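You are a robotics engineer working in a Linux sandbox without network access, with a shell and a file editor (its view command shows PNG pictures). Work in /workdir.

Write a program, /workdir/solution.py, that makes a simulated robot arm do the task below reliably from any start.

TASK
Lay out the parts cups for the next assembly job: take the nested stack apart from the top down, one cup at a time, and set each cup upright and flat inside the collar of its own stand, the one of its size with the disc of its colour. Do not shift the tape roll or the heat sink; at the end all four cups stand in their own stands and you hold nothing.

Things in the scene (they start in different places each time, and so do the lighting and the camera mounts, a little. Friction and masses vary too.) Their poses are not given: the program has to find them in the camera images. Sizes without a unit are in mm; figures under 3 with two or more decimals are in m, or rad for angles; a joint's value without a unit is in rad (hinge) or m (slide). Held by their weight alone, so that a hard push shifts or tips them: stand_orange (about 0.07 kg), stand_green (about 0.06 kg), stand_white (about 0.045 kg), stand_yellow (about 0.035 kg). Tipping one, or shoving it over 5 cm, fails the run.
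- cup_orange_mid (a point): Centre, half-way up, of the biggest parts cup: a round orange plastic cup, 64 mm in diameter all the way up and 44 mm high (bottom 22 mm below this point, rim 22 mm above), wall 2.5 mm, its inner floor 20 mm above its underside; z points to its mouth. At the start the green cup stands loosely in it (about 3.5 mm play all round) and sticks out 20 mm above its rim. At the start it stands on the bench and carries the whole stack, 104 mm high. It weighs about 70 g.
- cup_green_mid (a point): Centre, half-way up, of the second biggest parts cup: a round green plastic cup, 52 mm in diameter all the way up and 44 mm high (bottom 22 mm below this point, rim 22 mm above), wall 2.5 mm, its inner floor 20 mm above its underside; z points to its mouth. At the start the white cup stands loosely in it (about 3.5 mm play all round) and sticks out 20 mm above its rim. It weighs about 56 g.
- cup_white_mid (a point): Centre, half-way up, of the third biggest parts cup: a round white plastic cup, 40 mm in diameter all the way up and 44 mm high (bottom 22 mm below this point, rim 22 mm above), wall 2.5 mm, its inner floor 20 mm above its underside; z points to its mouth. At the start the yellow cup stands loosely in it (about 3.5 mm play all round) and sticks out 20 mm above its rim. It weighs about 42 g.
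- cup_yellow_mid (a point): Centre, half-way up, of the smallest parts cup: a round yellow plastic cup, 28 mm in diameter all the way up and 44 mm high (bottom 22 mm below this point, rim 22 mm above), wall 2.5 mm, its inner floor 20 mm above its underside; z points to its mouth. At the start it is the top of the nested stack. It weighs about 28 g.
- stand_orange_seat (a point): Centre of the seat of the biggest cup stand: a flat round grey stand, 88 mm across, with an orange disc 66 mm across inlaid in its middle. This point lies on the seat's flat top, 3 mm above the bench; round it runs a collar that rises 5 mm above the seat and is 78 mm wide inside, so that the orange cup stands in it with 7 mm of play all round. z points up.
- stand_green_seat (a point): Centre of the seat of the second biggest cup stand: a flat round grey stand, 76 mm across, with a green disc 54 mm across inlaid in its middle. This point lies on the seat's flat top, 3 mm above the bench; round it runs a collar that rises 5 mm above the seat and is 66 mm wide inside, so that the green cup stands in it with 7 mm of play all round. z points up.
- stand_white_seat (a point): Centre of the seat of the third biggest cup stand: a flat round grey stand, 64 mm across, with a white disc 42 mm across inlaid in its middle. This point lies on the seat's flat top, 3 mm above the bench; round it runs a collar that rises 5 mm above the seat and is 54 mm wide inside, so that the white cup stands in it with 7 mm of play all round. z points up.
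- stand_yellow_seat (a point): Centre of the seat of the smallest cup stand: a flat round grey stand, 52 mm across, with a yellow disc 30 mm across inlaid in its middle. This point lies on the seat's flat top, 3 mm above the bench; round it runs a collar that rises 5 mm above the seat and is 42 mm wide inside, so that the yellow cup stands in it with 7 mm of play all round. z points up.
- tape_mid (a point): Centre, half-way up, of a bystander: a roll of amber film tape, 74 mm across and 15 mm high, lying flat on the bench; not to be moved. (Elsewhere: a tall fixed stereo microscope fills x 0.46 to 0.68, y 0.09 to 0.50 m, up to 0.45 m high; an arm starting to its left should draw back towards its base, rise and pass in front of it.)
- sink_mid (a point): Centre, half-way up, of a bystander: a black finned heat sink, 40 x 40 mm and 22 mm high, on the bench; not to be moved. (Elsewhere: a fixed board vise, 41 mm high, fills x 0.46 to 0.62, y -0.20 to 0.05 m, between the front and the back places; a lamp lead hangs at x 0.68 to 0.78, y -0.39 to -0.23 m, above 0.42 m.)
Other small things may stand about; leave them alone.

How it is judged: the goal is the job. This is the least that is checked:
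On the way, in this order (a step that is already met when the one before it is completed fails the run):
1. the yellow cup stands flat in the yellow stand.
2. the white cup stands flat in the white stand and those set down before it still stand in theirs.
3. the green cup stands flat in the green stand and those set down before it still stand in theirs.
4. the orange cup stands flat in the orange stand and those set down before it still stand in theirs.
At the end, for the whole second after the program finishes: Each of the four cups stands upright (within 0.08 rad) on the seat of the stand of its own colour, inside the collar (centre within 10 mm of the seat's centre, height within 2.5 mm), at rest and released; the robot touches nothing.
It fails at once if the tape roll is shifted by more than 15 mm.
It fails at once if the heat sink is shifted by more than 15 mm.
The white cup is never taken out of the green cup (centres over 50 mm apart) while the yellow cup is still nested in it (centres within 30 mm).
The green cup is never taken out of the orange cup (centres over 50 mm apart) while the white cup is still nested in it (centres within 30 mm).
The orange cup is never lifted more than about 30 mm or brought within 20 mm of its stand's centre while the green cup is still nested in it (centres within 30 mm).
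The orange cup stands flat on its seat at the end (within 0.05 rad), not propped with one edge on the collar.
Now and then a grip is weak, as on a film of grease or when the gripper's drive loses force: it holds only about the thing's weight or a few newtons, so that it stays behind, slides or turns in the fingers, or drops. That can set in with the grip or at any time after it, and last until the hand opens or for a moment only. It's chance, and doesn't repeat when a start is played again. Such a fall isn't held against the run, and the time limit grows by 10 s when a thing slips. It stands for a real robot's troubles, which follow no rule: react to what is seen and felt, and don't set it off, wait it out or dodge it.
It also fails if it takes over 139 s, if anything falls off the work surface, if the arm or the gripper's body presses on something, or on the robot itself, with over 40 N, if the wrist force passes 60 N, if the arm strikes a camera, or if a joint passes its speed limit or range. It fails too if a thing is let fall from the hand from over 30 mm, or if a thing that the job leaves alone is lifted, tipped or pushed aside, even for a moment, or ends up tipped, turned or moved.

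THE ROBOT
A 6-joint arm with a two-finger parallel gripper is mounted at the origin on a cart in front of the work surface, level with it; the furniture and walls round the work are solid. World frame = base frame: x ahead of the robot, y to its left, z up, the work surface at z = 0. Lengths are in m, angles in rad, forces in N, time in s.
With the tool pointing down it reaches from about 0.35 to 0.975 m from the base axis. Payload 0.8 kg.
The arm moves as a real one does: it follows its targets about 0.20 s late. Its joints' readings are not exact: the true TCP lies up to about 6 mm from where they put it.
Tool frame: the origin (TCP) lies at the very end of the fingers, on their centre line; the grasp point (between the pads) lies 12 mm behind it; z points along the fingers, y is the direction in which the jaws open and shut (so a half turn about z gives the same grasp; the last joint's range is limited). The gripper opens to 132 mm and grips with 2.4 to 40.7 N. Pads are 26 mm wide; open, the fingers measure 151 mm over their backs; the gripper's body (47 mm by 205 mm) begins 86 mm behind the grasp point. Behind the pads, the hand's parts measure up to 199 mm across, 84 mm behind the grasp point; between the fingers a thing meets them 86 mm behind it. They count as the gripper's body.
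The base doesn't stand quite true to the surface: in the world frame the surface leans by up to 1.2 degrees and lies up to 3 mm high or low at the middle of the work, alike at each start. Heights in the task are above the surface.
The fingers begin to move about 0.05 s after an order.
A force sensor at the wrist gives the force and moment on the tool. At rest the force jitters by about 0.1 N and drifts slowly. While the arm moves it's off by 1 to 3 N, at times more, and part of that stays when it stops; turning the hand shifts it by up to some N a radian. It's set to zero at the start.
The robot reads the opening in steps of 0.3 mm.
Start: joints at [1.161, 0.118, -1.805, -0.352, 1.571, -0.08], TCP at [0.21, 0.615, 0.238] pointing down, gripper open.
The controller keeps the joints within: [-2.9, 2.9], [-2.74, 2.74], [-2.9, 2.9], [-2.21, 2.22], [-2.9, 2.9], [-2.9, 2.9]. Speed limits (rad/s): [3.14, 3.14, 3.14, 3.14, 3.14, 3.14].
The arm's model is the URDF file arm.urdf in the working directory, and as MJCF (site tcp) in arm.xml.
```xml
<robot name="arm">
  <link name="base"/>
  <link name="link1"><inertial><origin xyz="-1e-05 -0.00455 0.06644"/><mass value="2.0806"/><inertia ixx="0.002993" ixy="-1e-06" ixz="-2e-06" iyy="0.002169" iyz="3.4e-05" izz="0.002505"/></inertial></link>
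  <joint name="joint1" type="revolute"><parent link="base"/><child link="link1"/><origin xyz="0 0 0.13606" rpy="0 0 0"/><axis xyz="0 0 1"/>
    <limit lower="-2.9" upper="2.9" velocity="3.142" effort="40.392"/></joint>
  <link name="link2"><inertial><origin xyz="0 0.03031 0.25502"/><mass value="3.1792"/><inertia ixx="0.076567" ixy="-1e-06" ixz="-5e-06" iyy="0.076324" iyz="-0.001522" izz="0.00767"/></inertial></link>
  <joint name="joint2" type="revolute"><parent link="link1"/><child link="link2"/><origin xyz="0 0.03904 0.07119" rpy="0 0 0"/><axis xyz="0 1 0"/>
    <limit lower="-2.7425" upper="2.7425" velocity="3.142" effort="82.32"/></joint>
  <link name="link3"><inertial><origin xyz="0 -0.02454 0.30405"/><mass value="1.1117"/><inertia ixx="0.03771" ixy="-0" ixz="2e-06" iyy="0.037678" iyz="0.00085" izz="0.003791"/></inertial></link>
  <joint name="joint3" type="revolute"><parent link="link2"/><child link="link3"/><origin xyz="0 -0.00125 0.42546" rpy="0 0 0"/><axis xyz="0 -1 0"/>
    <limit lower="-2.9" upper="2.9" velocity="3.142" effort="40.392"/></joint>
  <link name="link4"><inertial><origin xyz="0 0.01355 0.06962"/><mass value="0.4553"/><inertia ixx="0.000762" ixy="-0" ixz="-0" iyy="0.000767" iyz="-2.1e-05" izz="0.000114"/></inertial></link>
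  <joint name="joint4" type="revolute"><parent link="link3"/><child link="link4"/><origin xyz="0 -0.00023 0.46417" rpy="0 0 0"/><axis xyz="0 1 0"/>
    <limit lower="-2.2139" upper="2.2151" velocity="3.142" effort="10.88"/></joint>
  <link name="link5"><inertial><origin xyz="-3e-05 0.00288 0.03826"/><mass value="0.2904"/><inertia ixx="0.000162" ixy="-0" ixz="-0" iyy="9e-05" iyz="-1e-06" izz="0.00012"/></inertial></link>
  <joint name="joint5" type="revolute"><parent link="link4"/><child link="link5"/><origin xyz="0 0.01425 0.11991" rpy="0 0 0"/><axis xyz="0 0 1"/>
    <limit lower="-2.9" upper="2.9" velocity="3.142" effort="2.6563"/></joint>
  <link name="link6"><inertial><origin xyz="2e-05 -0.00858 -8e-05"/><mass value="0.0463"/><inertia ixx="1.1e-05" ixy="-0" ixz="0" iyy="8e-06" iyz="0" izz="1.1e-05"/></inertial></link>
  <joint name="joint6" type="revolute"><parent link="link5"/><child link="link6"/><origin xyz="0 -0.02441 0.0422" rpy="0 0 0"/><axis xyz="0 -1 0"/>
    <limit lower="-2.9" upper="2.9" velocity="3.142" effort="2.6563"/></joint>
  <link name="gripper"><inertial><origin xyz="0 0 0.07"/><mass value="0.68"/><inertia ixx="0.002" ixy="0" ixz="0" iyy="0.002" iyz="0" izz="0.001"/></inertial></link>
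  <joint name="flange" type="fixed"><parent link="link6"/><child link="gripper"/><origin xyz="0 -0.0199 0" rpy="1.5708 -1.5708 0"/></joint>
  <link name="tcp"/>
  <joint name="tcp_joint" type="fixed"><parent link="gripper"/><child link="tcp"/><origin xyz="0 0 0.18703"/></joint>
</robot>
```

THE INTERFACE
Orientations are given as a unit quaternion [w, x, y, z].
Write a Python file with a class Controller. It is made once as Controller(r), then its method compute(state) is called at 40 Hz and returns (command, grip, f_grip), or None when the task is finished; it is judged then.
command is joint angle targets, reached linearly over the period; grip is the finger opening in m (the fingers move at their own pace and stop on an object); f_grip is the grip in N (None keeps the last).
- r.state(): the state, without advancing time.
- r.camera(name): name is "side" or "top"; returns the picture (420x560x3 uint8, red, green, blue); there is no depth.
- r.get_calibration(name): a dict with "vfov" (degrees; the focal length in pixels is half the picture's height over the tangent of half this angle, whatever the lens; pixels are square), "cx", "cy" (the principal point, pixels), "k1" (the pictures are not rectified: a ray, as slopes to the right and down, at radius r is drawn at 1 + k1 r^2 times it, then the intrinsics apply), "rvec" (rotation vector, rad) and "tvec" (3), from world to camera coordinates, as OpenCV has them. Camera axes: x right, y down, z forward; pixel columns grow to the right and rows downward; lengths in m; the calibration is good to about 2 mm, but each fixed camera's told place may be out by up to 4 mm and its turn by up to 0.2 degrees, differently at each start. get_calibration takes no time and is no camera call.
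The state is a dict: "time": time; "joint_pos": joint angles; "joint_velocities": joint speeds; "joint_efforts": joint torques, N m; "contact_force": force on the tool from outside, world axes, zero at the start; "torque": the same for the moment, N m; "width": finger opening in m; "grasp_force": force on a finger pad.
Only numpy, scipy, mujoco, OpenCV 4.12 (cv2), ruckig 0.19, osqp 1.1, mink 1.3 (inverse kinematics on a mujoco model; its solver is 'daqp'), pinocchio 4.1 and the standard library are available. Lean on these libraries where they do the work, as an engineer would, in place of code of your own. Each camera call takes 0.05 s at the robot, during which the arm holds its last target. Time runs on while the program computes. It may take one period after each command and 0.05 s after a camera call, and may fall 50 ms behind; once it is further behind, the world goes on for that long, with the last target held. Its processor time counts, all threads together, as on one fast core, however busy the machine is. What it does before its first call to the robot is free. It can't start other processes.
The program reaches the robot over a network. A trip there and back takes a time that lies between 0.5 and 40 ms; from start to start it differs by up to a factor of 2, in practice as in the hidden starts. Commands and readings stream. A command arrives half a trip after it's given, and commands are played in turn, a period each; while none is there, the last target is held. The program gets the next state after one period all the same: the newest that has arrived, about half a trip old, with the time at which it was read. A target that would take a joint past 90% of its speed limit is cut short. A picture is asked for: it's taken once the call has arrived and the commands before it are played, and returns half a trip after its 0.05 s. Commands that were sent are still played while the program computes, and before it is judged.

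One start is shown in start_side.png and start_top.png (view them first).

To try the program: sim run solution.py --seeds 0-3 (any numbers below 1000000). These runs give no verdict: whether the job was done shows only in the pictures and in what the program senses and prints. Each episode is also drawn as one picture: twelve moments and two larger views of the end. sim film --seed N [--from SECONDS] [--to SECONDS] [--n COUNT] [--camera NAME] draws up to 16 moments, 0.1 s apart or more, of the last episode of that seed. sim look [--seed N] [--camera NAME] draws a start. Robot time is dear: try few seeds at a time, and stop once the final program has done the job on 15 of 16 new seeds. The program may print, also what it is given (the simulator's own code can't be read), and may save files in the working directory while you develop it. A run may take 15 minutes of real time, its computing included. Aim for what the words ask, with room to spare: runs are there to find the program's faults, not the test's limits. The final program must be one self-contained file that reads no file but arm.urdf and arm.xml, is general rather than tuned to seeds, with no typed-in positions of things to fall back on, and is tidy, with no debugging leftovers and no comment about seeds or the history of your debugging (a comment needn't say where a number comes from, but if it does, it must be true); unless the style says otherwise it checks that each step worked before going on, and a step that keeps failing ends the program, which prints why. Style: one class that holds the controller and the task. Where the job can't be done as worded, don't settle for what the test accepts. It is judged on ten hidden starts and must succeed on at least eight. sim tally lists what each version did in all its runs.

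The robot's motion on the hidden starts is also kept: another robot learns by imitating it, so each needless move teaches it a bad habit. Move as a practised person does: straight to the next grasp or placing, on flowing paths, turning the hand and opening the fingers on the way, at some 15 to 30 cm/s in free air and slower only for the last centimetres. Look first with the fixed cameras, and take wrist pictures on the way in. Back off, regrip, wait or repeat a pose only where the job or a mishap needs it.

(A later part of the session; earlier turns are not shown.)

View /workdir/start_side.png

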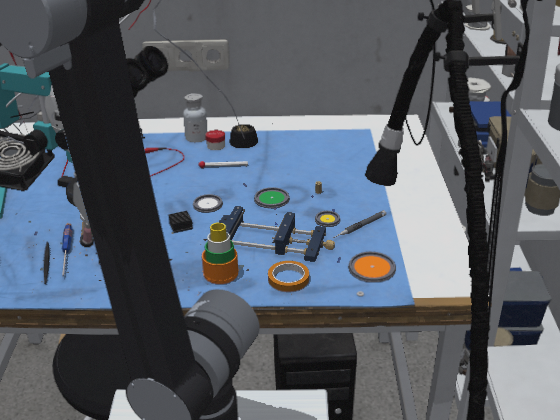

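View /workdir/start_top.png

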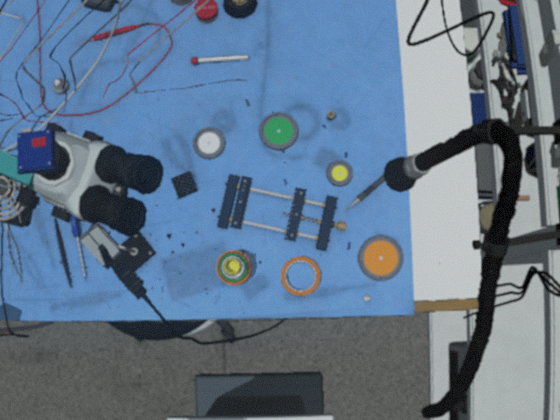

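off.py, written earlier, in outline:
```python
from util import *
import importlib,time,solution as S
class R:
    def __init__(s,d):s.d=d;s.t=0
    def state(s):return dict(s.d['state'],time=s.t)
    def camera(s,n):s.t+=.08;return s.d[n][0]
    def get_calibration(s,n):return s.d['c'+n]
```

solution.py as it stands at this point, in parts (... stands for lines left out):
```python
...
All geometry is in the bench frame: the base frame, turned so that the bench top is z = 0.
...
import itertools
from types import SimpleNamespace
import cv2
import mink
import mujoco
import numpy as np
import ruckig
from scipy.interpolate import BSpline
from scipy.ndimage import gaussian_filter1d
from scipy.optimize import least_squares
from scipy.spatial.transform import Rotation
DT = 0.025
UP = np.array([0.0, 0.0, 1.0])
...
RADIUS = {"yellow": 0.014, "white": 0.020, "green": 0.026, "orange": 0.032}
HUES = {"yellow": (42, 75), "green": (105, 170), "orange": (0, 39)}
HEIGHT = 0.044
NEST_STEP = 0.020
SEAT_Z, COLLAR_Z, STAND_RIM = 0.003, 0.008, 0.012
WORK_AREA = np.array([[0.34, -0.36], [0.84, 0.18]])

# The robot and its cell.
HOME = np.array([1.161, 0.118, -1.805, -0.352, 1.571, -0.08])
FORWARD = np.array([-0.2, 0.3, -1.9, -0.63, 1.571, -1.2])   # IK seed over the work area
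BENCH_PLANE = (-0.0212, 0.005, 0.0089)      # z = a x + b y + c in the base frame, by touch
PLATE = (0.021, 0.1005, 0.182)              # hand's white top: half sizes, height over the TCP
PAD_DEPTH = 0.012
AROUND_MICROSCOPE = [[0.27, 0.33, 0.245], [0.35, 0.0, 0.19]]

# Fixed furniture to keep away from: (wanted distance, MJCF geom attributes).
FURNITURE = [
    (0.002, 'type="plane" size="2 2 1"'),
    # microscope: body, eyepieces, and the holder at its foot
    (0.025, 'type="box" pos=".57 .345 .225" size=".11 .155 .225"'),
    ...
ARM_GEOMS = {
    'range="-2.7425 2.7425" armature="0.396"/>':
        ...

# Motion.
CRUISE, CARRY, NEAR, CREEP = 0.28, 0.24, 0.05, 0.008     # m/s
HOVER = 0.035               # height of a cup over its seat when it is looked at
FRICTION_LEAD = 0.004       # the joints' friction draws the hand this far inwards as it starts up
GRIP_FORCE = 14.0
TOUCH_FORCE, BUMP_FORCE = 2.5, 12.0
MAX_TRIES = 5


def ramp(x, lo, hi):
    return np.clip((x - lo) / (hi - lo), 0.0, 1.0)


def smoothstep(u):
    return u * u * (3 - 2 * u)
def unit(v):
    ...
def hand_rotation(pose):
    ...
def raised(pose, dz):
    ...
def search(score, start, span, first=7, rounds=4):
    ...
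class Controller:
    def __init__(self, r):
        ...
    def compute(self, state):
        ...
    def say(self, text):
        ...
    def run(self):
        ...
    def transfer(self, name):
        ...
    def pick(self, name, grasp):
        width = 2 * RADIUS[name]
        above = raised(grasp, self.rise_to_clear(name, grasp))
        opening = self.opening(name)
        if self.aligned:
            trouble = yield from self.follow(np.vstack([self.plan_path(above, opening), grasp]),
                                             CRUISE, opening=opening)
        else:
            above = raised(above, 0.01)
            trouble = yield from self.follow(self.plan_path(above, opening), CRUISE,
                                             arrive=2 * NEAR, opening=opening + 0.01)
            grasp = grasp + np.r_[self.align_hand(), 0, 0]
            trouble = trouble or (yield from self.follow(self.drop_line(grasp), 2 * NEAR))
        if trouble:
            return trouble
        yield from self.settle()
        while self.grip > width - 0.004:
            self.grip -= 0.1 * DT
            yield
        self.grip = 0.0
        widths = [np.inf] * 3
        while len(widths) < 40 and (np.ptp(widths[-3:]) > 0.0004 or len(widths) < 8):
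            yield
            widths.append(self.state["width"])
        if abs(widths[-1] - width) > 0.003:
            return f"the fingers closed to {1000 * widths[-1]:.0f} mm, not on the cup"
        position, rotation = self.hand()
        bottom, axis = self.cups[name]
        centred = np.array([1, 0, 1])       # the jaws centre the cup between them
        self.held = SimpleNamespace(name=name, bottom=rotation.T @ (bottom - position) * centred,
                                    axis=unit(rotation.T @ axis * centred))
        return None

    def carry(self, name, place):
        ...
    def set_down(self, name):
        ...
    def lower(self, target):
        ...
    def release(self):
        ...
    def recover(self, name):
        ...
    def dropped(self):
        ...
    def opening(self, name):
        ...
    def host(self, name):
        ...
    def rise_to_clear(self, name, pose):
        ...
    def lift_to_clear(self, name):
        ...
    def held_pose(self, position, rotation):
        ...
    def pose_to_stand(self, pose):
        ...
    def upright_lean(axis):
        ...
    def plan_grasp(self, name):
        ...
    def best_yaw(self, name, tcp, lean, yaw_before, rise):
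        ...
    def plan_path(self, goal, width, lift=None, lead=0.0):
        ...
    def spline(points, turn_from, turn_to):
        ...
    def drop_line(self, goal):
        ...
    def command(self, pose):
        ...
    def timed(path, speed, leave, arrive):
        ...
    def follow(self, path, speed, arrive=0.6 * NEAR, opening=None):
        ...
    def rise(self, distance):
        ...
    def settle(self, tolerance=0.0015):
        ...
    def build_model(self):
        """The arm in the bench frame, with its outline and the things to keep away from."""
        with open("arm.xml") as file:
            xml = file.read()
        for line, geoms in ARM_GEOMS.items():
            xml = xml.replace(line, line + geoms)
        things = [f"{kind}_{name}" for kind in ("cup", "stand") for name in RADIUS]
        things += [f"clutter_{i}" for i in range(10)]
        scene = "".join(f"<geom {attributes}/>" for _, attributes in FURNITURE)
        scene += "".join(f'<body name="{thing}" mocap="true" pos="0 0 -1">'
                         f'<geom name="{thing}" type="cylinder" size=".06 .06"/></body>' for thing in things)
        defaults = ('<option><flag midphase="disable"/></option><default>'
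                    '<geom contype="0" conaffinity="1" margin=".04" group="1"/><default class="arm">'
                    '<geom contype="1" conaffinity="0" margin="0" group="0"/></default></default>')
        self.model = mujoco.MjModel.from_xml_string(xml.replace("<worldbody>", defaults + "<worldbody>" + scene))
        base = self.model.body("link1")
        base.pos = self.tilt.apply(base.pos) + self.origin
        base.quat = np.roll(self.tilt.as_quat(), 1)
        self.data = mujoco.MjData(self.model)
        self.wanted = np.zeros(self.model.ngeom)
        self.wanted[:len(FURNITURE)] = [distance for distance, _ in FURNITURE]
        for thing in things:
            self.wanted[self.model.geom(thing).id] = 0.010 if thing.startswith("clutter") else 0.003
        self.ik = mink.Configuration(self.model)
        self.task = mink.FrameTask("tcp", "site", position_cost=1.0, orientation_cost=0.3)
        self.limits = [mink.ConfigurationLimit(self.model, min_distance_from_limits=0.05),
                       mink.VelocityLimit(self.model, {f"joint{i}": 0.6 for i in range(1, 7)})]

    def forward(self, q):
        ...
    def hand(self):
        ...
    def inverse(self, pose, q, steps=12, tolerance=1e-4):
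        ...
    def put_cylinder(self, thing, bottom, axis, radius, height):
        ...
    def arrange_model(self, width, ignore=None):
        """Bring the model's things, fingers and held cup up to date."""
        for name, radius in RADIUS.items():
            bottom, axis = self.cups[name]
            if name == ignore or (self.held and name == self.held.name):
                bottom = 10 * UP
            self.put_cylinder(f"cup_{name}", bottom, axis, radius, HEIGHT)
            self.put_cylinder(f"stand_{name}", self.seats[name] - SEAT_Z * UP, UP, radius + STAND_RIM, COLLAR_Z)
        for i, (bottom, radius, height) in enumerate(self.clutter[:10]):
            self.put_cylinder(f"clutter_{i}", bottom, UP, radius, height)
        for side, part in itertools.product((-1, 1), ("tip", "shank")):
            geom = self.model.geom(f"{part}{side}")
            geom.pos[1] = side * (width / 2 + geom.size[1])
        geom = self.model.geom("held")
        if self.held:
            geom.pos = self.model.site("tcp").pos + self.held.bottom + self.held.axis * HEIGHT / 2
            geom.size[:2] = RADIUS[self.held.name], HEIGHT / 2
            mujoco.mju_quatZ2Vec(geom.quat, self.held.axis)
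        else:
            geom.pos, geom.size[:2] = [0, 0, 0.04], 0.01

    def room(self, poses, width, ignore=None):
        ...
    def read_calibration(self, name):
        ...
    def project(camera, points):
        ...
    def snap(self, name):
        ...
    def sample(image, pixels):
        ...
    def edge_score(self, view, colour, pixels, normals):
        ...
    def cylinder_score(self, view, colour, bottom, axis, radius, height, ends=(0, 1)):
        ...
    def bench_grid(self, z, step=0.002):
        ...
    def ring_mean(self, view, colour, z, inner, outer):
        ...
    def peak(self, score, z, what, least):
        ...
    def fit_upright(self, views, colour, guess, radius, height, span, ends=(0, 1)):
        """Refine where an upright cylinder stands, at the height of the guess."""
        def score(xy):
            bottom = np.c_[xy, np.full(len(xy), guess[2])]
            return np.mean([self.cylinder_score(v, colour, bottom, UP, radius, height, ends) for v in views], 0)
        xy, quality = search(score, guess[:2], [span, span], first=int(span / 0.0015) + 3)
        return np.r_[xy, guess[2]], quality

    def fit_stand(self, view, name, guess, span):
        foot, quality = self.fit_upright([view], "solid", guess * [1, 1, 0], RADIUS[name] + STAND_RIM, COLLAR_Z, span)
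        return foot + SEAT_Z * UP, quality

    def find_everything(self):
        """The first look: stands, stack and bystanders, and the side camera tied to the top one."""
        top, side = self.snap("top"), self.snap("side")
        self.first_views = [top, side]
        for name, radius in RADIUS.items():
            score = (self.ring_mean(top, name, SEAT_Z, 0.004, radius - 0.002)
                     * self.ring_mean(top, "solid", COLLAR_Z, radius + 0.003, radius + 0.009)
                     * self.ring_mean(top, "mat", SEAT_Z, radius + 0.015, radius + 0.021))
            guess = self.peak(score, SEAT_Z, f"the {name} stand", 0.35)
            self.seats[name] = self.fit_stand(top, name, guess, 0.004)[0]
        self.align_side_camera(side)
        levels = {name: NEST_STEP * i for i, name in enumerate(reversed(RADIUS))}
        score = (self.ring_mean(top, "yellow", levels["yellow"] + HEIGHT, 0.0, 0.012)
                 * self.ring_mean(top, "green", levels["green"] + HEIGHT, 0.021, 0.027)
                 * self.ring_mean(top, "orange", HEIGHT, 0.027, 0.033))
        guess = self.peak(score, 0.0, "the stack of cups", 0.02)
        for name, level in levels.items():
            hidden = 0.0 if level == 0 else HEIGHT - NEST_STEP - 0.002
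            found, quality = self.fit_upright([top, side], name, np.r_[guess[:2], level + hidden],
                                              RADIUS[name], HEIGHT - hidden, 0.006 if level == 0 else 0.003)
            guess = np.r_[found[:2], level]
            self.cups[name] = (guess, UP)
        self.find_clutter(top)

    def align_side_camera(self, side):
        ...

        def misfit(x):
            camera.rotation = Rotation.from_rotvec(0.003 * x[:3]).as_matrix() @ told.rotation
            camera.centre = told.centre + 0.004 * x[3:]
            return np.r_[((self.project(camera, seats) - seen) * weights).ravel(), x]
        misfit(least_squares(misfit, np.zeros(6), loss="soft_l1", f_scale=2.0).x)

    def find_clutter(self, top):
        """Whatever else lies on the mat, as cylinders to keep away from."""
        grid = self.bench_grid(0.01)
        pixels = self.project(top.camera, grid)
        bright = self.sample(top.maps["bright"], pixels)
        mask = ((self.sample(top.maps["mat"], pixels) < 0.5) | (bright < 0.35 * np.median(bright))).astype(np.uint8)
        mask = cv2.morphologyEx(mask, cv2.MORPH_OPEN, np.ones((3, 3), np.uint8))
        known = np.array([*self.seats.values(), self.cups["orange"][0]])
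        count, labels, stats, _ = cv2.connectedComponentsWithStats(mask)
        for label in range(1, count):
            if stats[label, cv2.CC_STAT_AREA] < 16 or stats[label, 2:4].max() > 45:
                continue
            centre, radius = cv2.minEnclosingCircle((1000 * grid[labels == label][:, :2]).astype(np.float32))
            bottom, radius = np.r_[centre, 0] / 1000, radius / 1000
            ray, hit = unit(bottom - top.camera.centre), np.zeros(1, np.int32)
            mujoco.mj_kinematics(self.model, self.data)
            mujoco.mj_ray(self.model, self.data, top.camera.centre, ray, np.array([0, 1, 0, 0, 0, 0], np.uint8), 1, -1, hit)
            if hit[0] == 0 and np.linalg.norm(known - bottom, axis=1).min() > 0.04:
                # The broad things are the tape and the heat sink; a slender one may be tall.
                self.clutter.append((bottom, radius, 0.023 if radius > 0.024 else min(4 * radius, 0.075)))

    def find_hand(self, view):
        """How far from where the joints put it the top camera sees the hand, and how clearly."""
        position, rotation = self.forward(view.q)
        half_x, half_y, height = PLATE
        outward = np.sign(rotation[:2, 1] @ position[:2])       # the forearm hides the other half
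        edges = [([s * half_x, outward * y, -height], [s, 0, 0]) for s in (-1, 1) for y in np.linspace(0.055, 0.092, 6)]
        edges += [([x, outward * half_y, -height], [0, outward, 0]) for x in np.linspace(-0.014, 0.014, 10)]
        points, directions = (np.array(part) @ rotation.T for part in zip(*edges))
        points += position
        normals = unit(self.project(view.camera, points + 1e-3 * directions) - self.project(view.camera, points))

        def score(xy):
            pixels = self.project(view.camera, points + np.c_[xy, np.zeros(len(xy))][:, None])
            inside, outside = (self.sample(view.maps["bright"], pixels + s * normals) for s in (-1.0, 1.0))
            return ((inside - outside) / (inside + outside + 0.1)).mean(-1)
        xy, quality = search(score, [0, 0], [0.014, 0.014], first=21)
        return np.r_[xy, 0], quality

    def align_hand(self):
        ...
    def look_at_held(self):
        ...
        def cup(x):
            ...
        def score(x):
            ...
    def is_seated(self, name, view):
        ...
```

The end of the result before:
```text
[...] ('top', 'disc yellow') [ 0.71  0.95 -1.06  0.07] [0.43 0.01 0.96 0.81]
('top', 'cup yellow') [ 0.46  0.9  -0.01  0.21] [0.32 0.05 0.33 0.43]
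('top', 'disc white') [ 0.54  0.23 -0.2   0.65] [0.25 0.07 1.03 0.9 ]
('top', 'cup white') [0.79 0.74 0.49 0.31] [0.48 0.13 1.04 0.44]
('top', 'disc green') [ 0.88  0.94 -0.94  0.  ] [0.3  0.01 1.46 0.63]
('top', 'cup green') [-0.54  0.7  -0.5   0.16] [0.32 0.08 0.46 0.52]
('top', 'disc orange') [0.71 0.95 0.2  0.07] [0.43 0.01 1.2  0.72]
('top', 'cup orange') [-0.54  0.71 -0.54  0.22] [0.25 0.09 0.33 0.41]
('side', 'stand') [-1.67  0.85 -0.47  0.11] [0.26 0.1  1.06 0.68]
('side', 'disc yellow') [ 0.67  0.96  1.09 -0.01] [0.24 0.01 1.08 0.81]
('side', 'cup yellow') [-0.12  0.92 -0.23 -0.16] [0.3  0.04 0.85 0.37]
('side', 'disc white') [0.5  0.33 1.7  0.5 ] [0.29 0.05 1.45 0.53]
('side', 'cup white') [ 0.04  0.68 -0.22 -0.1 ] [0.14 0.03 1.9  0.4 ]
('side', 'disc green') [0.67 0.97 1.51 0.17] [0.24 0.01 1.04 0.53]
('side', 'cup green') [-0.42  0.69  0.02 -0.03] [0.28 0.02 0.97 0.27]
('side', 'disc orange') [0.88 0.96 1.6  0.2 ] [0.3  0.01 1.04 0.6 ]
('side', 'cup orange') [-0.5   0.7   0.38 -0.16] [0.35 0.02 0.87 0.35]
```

```bash
cd /workdir; python - <<'E'
s=open('solution.py').read()
a=s.index("    def fit_stand(");b=s.index("    def find_everything")
s=s[:a]+'''    def fit_stand(self, view, name, guess, span):
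        """Refine a seat's position from the stand's outline and, seen from above, its disc."""
        def score(xy):
            foot = np.c_[xy, np.zeros(len(xy))]
            fit = self.cylinder_score(view, "solid", foot, UP, RADIUS[name] + STAND_RIM - 0.002, COLLAR_Z)
            if view.camera is self.cameras["top"]:
                disc = "bright" if name == "white" else name
                fit += self.cylinder_score(view, disc, foot + SEAT_Z * UP, UP, RADIUS[name] + 0.0016, 0.0)
            return fit
        xy, quality = search(score, guess[:2], [span, span], first=int(span / 0.0015) + 3)
        return np.r_[xy, SEAT_Z], quality

'''+s[b:]
a=s.index("    def find_clutter(");b=s.index("    def find_hand")
s=s[:a]+'''    def find_clutter(self, top, side):
        """Whatever else lies on the mat, as cylinders to keep away from."""
        grid = self.bench_grid(0.01)
        pixels = self.project(top.camera, grid)
        bright = self.sample(top.maps["bright"], pixels)
        mask = (self.sample(top.maps["mat"], pixels) < 0.5) | (bright < 0.35 * np.median(bright))
        mask = cv2.morphologyEx(mask.astype(np.uint8), cv2.MORPH_OPEN, np.ones((3, 3), np.uint8))
        known = np.array([*self.seats.values(), self.cups["orange"][0]])
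        count, labels, stats, _ = cv2.connectedComponentsWithStats(mask)
        for label in range(1, count):
            corner, size, area = stats[label, :2], stats[label, 2:4], stats[label, 4]
            if area < 16 or size.max() > 45 or corner.min() == 0 or (corner + size == mask.shape[::-1]).any():
                continue
            centre, radius = cv2.minEnclosingCircle((1000 * grid[labels == label][:, :2]).astype(np.float32))
            bottom = np.r_[centre, 0] / 1000
            if np.linalg.norm(known - bottom, axis=1).min() < 0.04 or self.furniture_distance(bottom) < 0.015:
                continue
            column = bottom + np.outer([0.045, 0.055], UP)
            tall = radius < 30 and self.sample(side.maps["solid"], self.project(side.camera, column)).min() > 0.5
            self.clutter.append((bottom, radius / 1000, 0.075 if tall else 0.023))

    def furniture_distance(self, point):
        spare = f"clutter_{MAX_CLUTTER - 1}"
        self.put_cylinder(spare, point, UP, 0.001, 0.02)
        self.forward(self.q)
        probe = self.model.geom(spare).id
        distance = min(mujoco.mj_geomDistance(self.model, self.data, probe, geom, 0.1, None)
                       for geom in range(1, len(FURNITURE)))
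        self.put_cylinder(spare, -UP, UP, 0.001, 0.02)
        return distance

'''+s[b:]
s=s.replace("self.find_clutter(top)","self.find_clutter(top, side)").replace("range(10)]","range(MAX_CLUTTER)]").replace("self.clutter[:10]","self.clutter[:MAX_CLUTTER]").replace("MAX_TRIES = 5\n","MAX_TRIES = 5\nMAX_CLUTTER = 10\n")
open('solution.py','w').write(s)
E
python off.py
cat > fake.py <<'E'
# kinematic dry run of the planner on the saved starts
from off import *
import sys
for k,d in enumerate(D):
    r=R(d);c=S.Controller(r);st=dict(d['state']);c.say=lambda t:None
    c.align_hand=lambda:(setattr(c,'aligned',True),np.zeros(3))[1];c.look_at_held=lambda:None;c.is_seated=lambda *a:True
    pg=c.plan_grasp;info=[]
    def plan(n):
        g,p=pg(n);info.append((g[3:].round(2).tolist(),round(p[3],2)));return g,p
    c.plan_grasp=plan
    T=[];P=[];Q=[];rm=[];i=0
    while 1:
        t=time.process_time();o=c.compute(st);T.append(time.process_time()-t);i+=1
        if o is None:break
        nm=next((n for n in S.RADIUS if n not in c.done),'orange')
        st=dict(st,time=i*.025,joint_pos=st['joint_pos']+.2*(o[0]-st['joint_pos']),width=max(o[1],2*S.RADIUS[nm]) if o[1]<.02 or c.held else o[1],contact_force=np.zeros(3))
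        if c.held and c.held_pose(*c.forward(st['joint_pos']-c.zero))[0][2]<.003 and np.linalg.norm(c.pose[:2]-c.seats[nm][:2])<.02:st['contact_force']=np.array([0,0,5.])
        P.append(c.pose);Q.append(o[0])
    T=np.array(T);P=np.array(P)
    print(k,c.cups['orange'][0][:2].round(2),'t=%.1f'%(i*.025),c.done,'cpu',T[T>.025].round(2),'med %.4f'%np.median(T),'qd',(np.abs(np.diff(Q,axis=0)).max(0)*40).round(1),info)
    im=np.full((500,900,3),255,np.uint8)
    cv2.polylines(im,[np.c_[(.3-P[:,1])*700,(.85-P[:,0])*700].astype(np.int32)],False,(0,0,200),1,cv2.LINE_AA)
    cv2.polylines(im,[np.c_[450+(P[:,0]-P[:,1]*.5-.3)*800,480-P[:,2]*1600].astype(np.int32)],False,(200,0,0),1,cv2.LINE_AA)
    P_all=globals().setdefault('ims',[]);P_all.append(cv2.resize(im,None,fx=.7,fy=.7,interpolation=cv2.INTER_AREA))
cv2.imwrite('c.png',np.vstack([np.hstack(ims[i:i+3]) for i in range(0,12,3)]))
E
python fake.py
```

View /workdir/c.png

```text
0.17 [[0.1, -0.0], [-0.1, -0.1], [0.1, 0.2], [0.1, -0.2]] [0.95, 0.92, 0.94, 0.92] [[-0.4, 0.8], [-0.2, -0.2], [-0.6, 0.5]]
    [([0.37, -0.224], 0.006, 0.075), ([0.41, -0.103], 0.039, 0.023), ([0.588, 0.111], 0.024, 0.023)]
0.18 [[0.2, -0.1], [-0.4, -0.3], [0.5, 0.2], [0.4, 0.3]] [0.96, 0.92, 0.93, 0.88] [[1.3, -0.1], [0.5, 0.6], [0.0, 0.8]]
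    [([0.375, -0.228], 0.005, 0.023), ([0.413, -0.125], 0.038, 0.023), ([0.605, 0.113], 0.025, 0.023), ([0.728, -0.174], 0.009, 0.075), ([0.785, -0.178], 0.022, 0.075)]
0.18 [[-0.9, 0.1], [0.6, 0.5], [0.1, -0.1], [-0.3, -0.1]] [0.91, 0.93, 0.85, 0.92] [[-0.4, -0.9], [-0.9, -1.1], [-0.5, -1.5]]
    [([0.376, -0.228], 0.006, 0.023), ([0.416, -0.123], 0.039, 0.023), ([0.604, 0.116], 0.026, 0.023), ([0.73, -0.173], 0.009, 0.075), ([0.785, -0.179], 0.022, 0.075)]
0.18 [[0.3, -0.2], [0.3, 0.2], [-0.6, -0.0], [0.5, -0.3]] [0.91, 0.93, 0.93, 0.92] [[-2.8, -0.1], [-3.9, 0.6], [-2.5, 0.3]]
    [([0.403, -0.12], 0.038, 0.023), ([0.372, -0.232], 0.005, 0.075), ([0.597, 0.106], 0.025, 0.023)]
0.19 [[0.3, 0.2], [-0.2, -0.2], [0.2, 0.3], [-0.2, -0.3]] [0.91, 0.9, 0.96, 0.94] [[-5.3, 3.3], [-5.1, 1.9], [-2.4, 1.0]]
    [([0.402, -0.125], 0.038, 0.023), ([0.372, -0.228], 0.006, 0.075), ([0.582, 0.121], 0.025, 0.023), ([0.725, -0.173], 0.009, 0.075), ([0.78, -0.178], 0.023, 0.075)]
0.19 [[-0.1, -0.7], [0.5, 0.6], [-0.3, -0.1], [-0.1, 0.1]] [0.81, 0.77, 0.69, 0.84] [[-1.7, 2.4], [-1.5, 1.1], [-1.8, 0.6]]
    [([0.368, -0.227], 0.005, 0.075), ([0.416, -0.119], 0.038, 0.023), ([0.581, 0.122], 0.023, 0.023), ([0.72, -0.173], 0.009, 0.075), ([0.775, -0.179], 0.022, 0.075)]
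0.19 [[1.2, -0.3], [0.2, 0.3], [0.0, -0.2], [-0.5, 0.2]] [0.86, 0.72, 0.85, 0.86] [[-3.1, 0.4], [-2.8, 0.9], [-1.6, -0.1]]
    [([0.374, -0.231], 0.005, 0.075), ([0.41, -0.12], 0.038, 0.023), ([0.602, 0.113], 0.023, 0.023), ([0.728, -0.174], 0.007, 0.075), ([0.784, -0.18], 0.023, 0.075)]
0.19 [[-0.3, 0.2], [1.2, -0.3], [0.8, -0.1], [-0.6, 0.1]] [0.66, 0.54, 0.7, 0.94] [[-2.9, 0.2], [-1.1, 0.1], [-1.6, 0.7]]
    [([0.375, -0.228], 0.005, 0.023), ([0.416, -0.129], 0.038, 0.023), ([0.601, 0.109], 0.025, 0.023), ([0.728, -0.172], 0.009, 0.023)]
0.19 [[-0.2, 0.1], [1.1, 0.1], [-0.2, -0.2], [-0.5, 0.1]] [0.85, 0.82, 0.86, 0.9] [[-3.2, -3.0], [-1.7, -1.3], [-1.0, -1.3]]
    [([0.371, -0.229], 0.006, 0.075), ([0.406, -0.122], 0.038, 0.023), ([0.58, 0.127], 0.025, 0.023), ([0.725, -0.175], 0.009, 0.075), ([0.782, -0.18], 0.023, 0.075)]
0.19 [[0.5, 0.3], [0.6, -0.0], [0.9, 0.3], [-1.5, -0.3]] [0.78, 0.8, 0.83, 0.91] [[-3.1, 1.5], [-2.7, 1.7], [-1.3, 1.6]]
    [([0.408, -0.132], 0.039, 0.023), ([0.378, -0.227], 0.005, 0.075), ([0.588, 0.111], 0.025, 0.023), ([0.73, -0.172], 0.009, 0.075), ([0.787, -0.176], 0.024, 0.075)]
0.18 [[-0.6, 0.1], [-0.1, -0.2], [0.6, -0.1], [0.2, 0.2]] [0.9, 0.86, 0.8, 0.88] [[-3.0, -2.4], [-5.5, -2.4], [-2.5, -1.6]]
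    [([0.373, -0.226], 0.005, 0.075), ([0.404, -0.128], 0.038, 0.023), ([0.59, 0.123], 0.022, 0.023), ([0.726, -0.171], 0.009, 0.023)]
0.19 [[0.1, 0.5], [-0.1, -0.1], [0.3, 0.2], [-0.5, -0.6]] [0.68, 0.74, 0.63, 0.77] [[-1.4, -1.1], [0.1, -1.2], [-0.6, -0.6]]
    [([0.395, -0.116], 0.038, 0.023), ([0.367, -0.23], 0.005, 0.023), ([0.578, 0.104], 0.024, 0.023), ([0.72, -0.174], 0.009, 0.023)]
0 [0.44 0.04] t=27.2 ['yellow', 'white', 'green', 'orange'] cpu [0.17 0.03] med 0.0001 qd [0.8 0.8 0.6 0.5 0.2 1.4] [([-0.33, 0.0], np.float64(-0.1)), ([-0.1, 0.0], np.float64(0.42)), ([0.12, 0.0], np.float64(0.12)), ([0.72, -0.12], np.float64(0.31))]
1 [ 0.62 -0.19] t=30.6 ['yellow', 'white', 'green', 'orange'] cpu [0.17 0.13 0.13] med 0.0001 qd [0.8 0.6 0.6 0.5 0.  1. ] [([0.23, 0.0], np.float64(0.23)), ([0.43, 0.0], np.float64(0.3)), ([0.43, 0.0], np.float64(0.21)), ([-0.97, 0.0], np.float64(-0.29))]
2 [0.69 0.06] t=28.0 ['yellow', 'white', 'green', 'orange'] cpu [0.17] med 0.0001 qd [0.8 1.  0.7 0.7 0.  1. ] [([-0.09, 0.0], np.float64(0.44)), ([0.31, 0.0], np.float64(0.31)), ([0.31, 0.0], np.float64(0.12)), ([0.31, 0.0], np.float64(0.31))]
3 [ 0.7  -0.08] t=28.9 ['yellow', 'white', 'green', 'orange'] cpu [0.17 0.03 0.04 0.04 0.03] med 0.0001 qd [0.8 0.9 0.7 0.5 0.1 0.9] [([-0.09, 0.12], np.float64(-0.09)), ([-0.09, 0.12], np.float64(-0.56)), ([-0.09, 0.0], np.float64(-0.09)), ([-0.09, 0.0], np.float64(-0.09))]
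4 [ 0.45 -0.26] t=27.1 ['yellow', 'white', 'green', 'orange'] cpu [0.15 0.11] med 0.0001 qd [0.8 0.9 0.7 0.5 0.  0.9] [([-0.18, 0.0], np.float64(-0.18)), ([-0.18, 0.0], np.float64(-0.18)), ([-0.18, 0.0], np.float64(-0.18)), ([-0.18, 0.0], np.float64(-0.77))]
5 [0.68 0.06] t=28.6 ['yellow', 'white', 'green', 'orange'] cpu [0.16] med 0.0001 qd [0.8 0.6 0.5 0.5 0.  1. ] [([-0.33, 0.0], np.float64(-0.1)), ([0.23, 0.0], np.float64(0.23)), ([0.43, 0.0], np.float64(0.11)), ([0.43, 0.0], np.float64(0.3))]
6 [ 0.44 -0.27] t=27.9 ['yellow', 'white', 'green', 'orange'] cpu [0.17] med 0.0001 qd [0.8 1.  0.7 0.7 0.  0.9] [([-0.09, 0.0], np.float64(-0.09)), ([-0.09, 0.0], np.float64(-0.09)), ([-0.09, 0.0], np.float64(-0.09)), ([0.31, 0.0], np.float64(0.43))]
7 [0.44 0.03] t=28.9 ['yellow', 'white', 'green', 'orange'] cpu [0.19 0.05 0.07] med 0.0001 qd [0.8 0.9 0.6 0.5 0.3 1. ] [([-0.07, 0.12], np.float64(-0.94)), ([-0.07, 0.12], np.float64(-0.07)), ([-0.07, 0.12], np.float64(-0.07)), ([-0.07, 0.0], np.float64(-0.07))]
8 [ 0.44 -0.26] t=28.2 ['yellow', 'white', 'green', 'orange'] cpu [0.17 0.03] med 0.0001 qd [0.8 0.9 0.7 0.5 0.4 0.9] [([-0.1, 0.0], np.float64(-0.1)), ([-0.1, 0.12], np.float64(-0.1)), ([-0.1, 0.0], np.float64(-0.1)), ([-0.1, 0.0], np.float64(0.41))]
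9 [0.45 0.02] t=29.5 ['yellow', 'white', 'green', 'orange'] cpu [0.17 0.05] med 0.0001 qd [0.8 0.6 0.5 0.5 0.  1.3] [([-0.33, 0.0], np.float64(-0.33)), ([0.25, 0.0], np.float64(0.25)), ([0.45, 0.0], np.float64(0.33)), ([0.45, 0.0], np.float64(0.45))]
10 [ 0.69 -0.07] t=28.5 ['yellow', 'white', 'green', 'orange'] cpu [0.18] med 0.0001 qd [0.8 0.9 0.7 0.5 0.  0.9] [([-0.11, 0.0], np.float64(0.42)), ([0.29, 0.0], np.float64(0.29)), ([0.29, 0.0], np.float64(0.11)), ([0.11, 0.0], np.float64(0.11))]
11 [0.67 0.06] t=28.2 ['yellow', 'white', 'green', 'orange'] cpu [0.17] med 0.0001 qd [0.8 0.9 0.7 0.7 0.  1. ] [([-0.09, 0.0], np.float64(-0.09)), ([-0.09, 0.0], np.float64(0.43)), ([0.31, 0.0], np.float64(0.31)), ([0.31, 0.0], np.float64(0.31))]
numpy/_core/_methods.py:235: RuntimeWarning: invalid value encountered in subtract
  return um.subtract(
```

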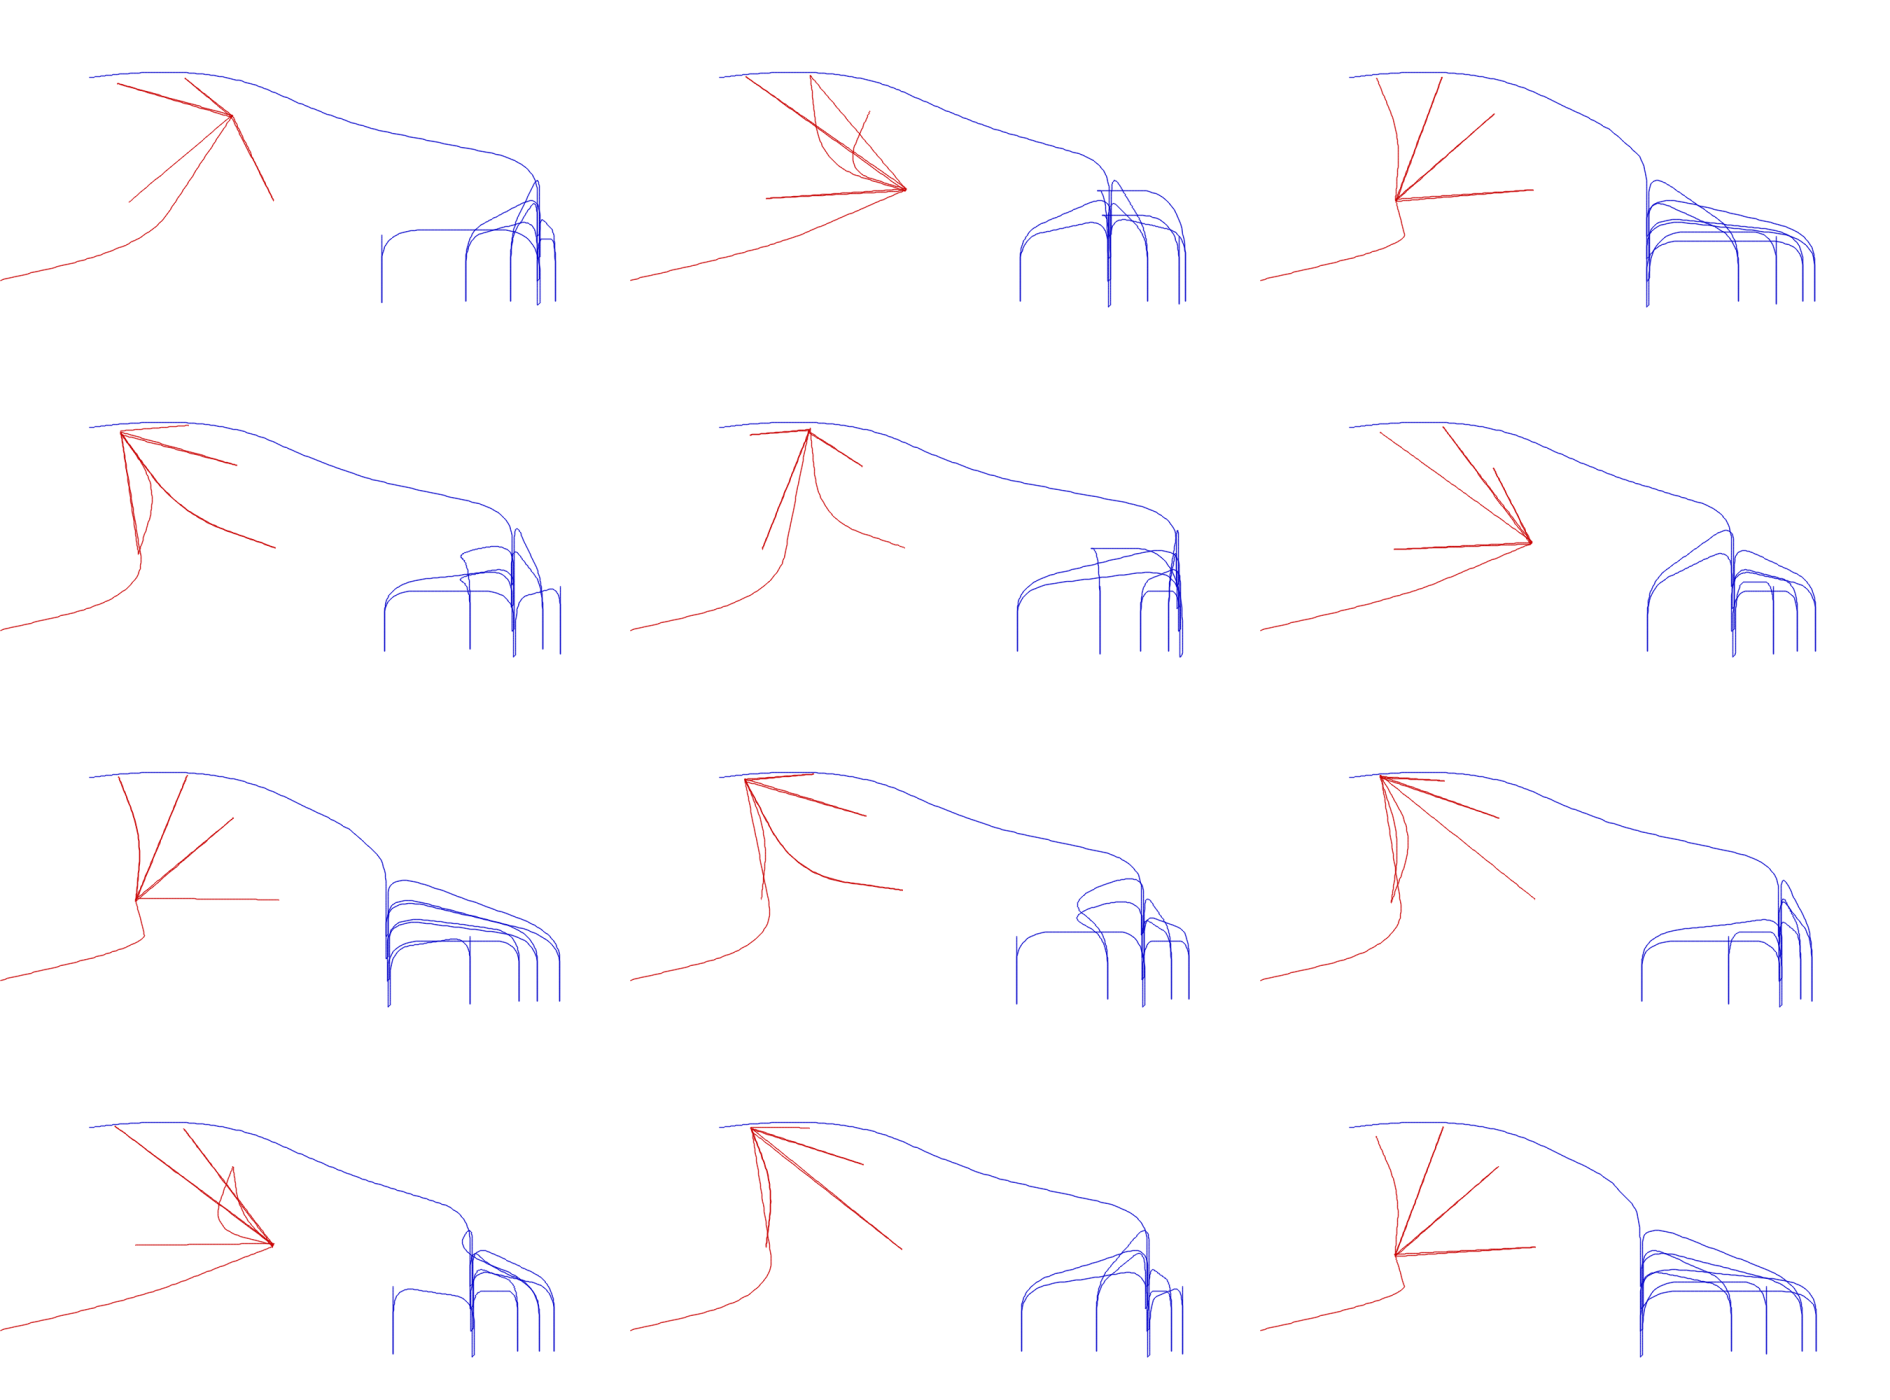

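```bash
cd /workdir; python - <<'E'
s=open('solution.py').read()
s=s.replace("[0.35, 0.0, 0.19]]","[0.345, 0.04, 0.19]]").replace("0.075 if tall else 0.023))","min(0.075 if tall else 0.023, 4 * radius / 1000)))")
s=s.replace('''        widths = [np.inf] * 3
        while len(widths) < 40 and (np.ptp(widths[-3:]) > 0.0004 or len(widths) < 8):''','''        widths = []
        while len(widths) < 5 or (len(widths) < 40 and np.ptp(widths[-4:]) > 0.0004):''')
open('solution.py','w').write(s)
E
cat > tail.py <<'E'

import pickle, os
Base = Controller
class Controller(Base):
    def __init__(s, r):
        s.L=[]; s.V=[]; s.E=[]
        Base.__init__(s, r)
        s.cal={n:r.get_calibration(n) for n in('top','side')}
    def scene(s):
        import copy
        return copy.deepcopy(dict(cups=s.cups,seats=s.seats,clutter=s.clutter,held=s.held,cameras=s.cameras,done=s.done))
    def snap(s,name):
        b=s.r.state(); v=Base.snap(s,name); s.V.append(dict(name=name,image=v.image,q=v.q,before=b,after=s.state,**s.scene())); return v
    def look_at_held(s):
        o=Base.look_at_held(s); s.E.append(('held',s.state['time'],o)); print('   held',np.round(o[0]*[1e3,1e3,1],2),round(float(o[1]),2)); return o
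    def find_hand(s,v):
        o=Base.find_hand(s,v); print('   hand',np.round(o[0]*1e3,1),round(float(o[1]),2)); return o
    def lower(s,t):
        h=yield from Base.lower(s,t); print('   touch %.1f'%(h*1e3),np.round(1e3*(s.hand()[0]-t[:3]),1)); return h
    def compute(s,st):
        try: o=Base.compute(s,st)
        except Exception:
            import traceback; print(traceback.format_exc()); o=None
        s.L.append((st,s.pose.copy(),s.grip,s.hand()[0],s.held.name if s.held else None))
        if o is None:
            s.snap('side'); v=s.snap('top')
            pickle.dump((s.L,s.V,s.zero,s.cal),open('/workdir/runs/r%d.pkl'%os.getpid(),'wb')); print('log',os.getpid())
        return o
E
mkdir -p runs; cat solution.py tail.py > dev.py; sim run dev.py --seeds 0-2
```

```text
seed 0: ran (12.06 s, 0.21 s of it while the program computed)
  peaks (forces smoothed over 0.04 s; joint_speed as a share of its limit): {'wrist_N': 3.76, 'joint_speed': 0.33}
  printed:
       hand [3.6 2.3 0. ] 0.32
       held [-0.16  1.6   0.  ] 0.75
       touch 2.2 [ 1.7 -0.4  2.2]
     10.6 s  yellow cup: it does not look seated
    Giving up at 10.5 s: lost
    log 1478
seed 1: ran (35.62 s, 0.19 s of it while the program computed)
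  peaks (forces smoothed over 0.04 s; joint_speed as a share of its limit): {'wrist_N': 5.26, 'joint_speed': 0.37}
  printed:
       hand [-2.2  7.5  0. ] 0.16
       held [-0.24  1.   -0.  ] 0.82
       touch 1.5 [ 1.3 -0.2  1.5]
     10.0 s  yellow cup is in its stand
       held [-2.5   4.76  0.  ] 0.8
       touch 5.2 [ 0.4 -0.6  5.3]
     15.9 s  white cup touched 5 mm early, looking again
       held [1.66 1.44 0.  ] 0.45
       touch 6.7 [ 1.8 -1.6  6.6]
     17.7 s  white cup touched 7 mm early, looking again
       held [-0.16 -0.24  0.  ] 0.44
       touch 6.4 [ 1.5 -0.5  6.4]
     19.8 s  white cup is in its stand
       held [0.  1.4 0. ] 0.96
       touch 1.9 [ 1.4 -0.4  1.9]
     26.2 s  green cup is in its stand
       held [-0.6  0.  -0. ] 0.85
       touch 0.3 [1.5 0.  0.3]
     32.9 s  orange cup is in its stand
     34.1 s  all four cups are in their stands
    log 1477
seed 2: ran (46.28 s, 0.25 s of it while the program computed)
  peaks (forces smoothed over 0.04 s; joint_speed as a share of its limit): {'wrist_N': 4.1, 'joint_speed': 0.32}
  printed:
       hand [1.5 2.8 0. ] 0.33
       held [-3.74  7.24  0.  ] 0.75
       touch 11.6 [ 2.5 -1.8 11.6]
      8.4 s  yellow cup touched 12 mm early, looking again
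       held [ 2.42 -3.36  0.  ] 0.64
       touch 4.5 [ 1.4 -1.3  4.4]
     10.2 s  yellow cup touched 4 mm early, looking again
       held [0.   0.56 0.  ] 0.76
       touch 5.0 [ 1.  -0.5  5.1]
     12.3 s  yellow cup is in its stand
       held [-1.66  4.1  -0.  ] 0.91
       touch 4.7 [ 2.  -0.5  4.7]
     18.6 s  white cup touched 5 mm early, looking again
       held [-0.16  3.06 -0.  ] 0.55
       touch 7.7 [ 1.6 -0.3  7.8]
     20.4 s  white cup touched 8 mm early, looking again
       held [0.  2.5 0. ] 0.49
       touch 10.2 [ 2.3 -0.6 10.4]
     22.4 s  white cup is in its stand
       held [ 0.84  1.6  -0.  ] 0.94
       touch 3.5 [ 1.3 -1.   3.5]
     28.7 s  green cup touched 4 mm early, looking again
       held [-1.94  0.1  -0.  ] 0.64
       touch 3.6 [ 1.6 -0.2  3.6]
     30.7 s  green cup touched 4 mm early, looking again
       held [-0.4   0.56 -0.  ] 0.66
       touch 4.2 [ 1.5 -1.4  4.1]
     33.0 s  green cup is in its stand
       held [-2.14  1.24  0.  ] 0.74
       touch 4.3 [1.7 1.7 4.3]
     39.2 s  orange cup touched 4 mm early, looking again
       held [ 2.06 -0.4  -0.  ] 0.55
       touch 3.9 [1.8 0.1 3.8]
     41.2 s  orange cup touched 4 mm early, looking again
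       held [-0.56 -0.5   0.  ] 0.53
       touch 3.4 [1.7 0.9 3.4]
     43.6 s  orange cup is in its stand
     44.8 s  all four cups are in their stands
    log 1480
seed 0 drawn, picture: /workdir/pics/film_16_0.png
seed 1 drawn, picture: /workdir/pics/film_16_1.png
seed 2 drawn, picture: /workdir/pics/film_16_2.png
3 run
```

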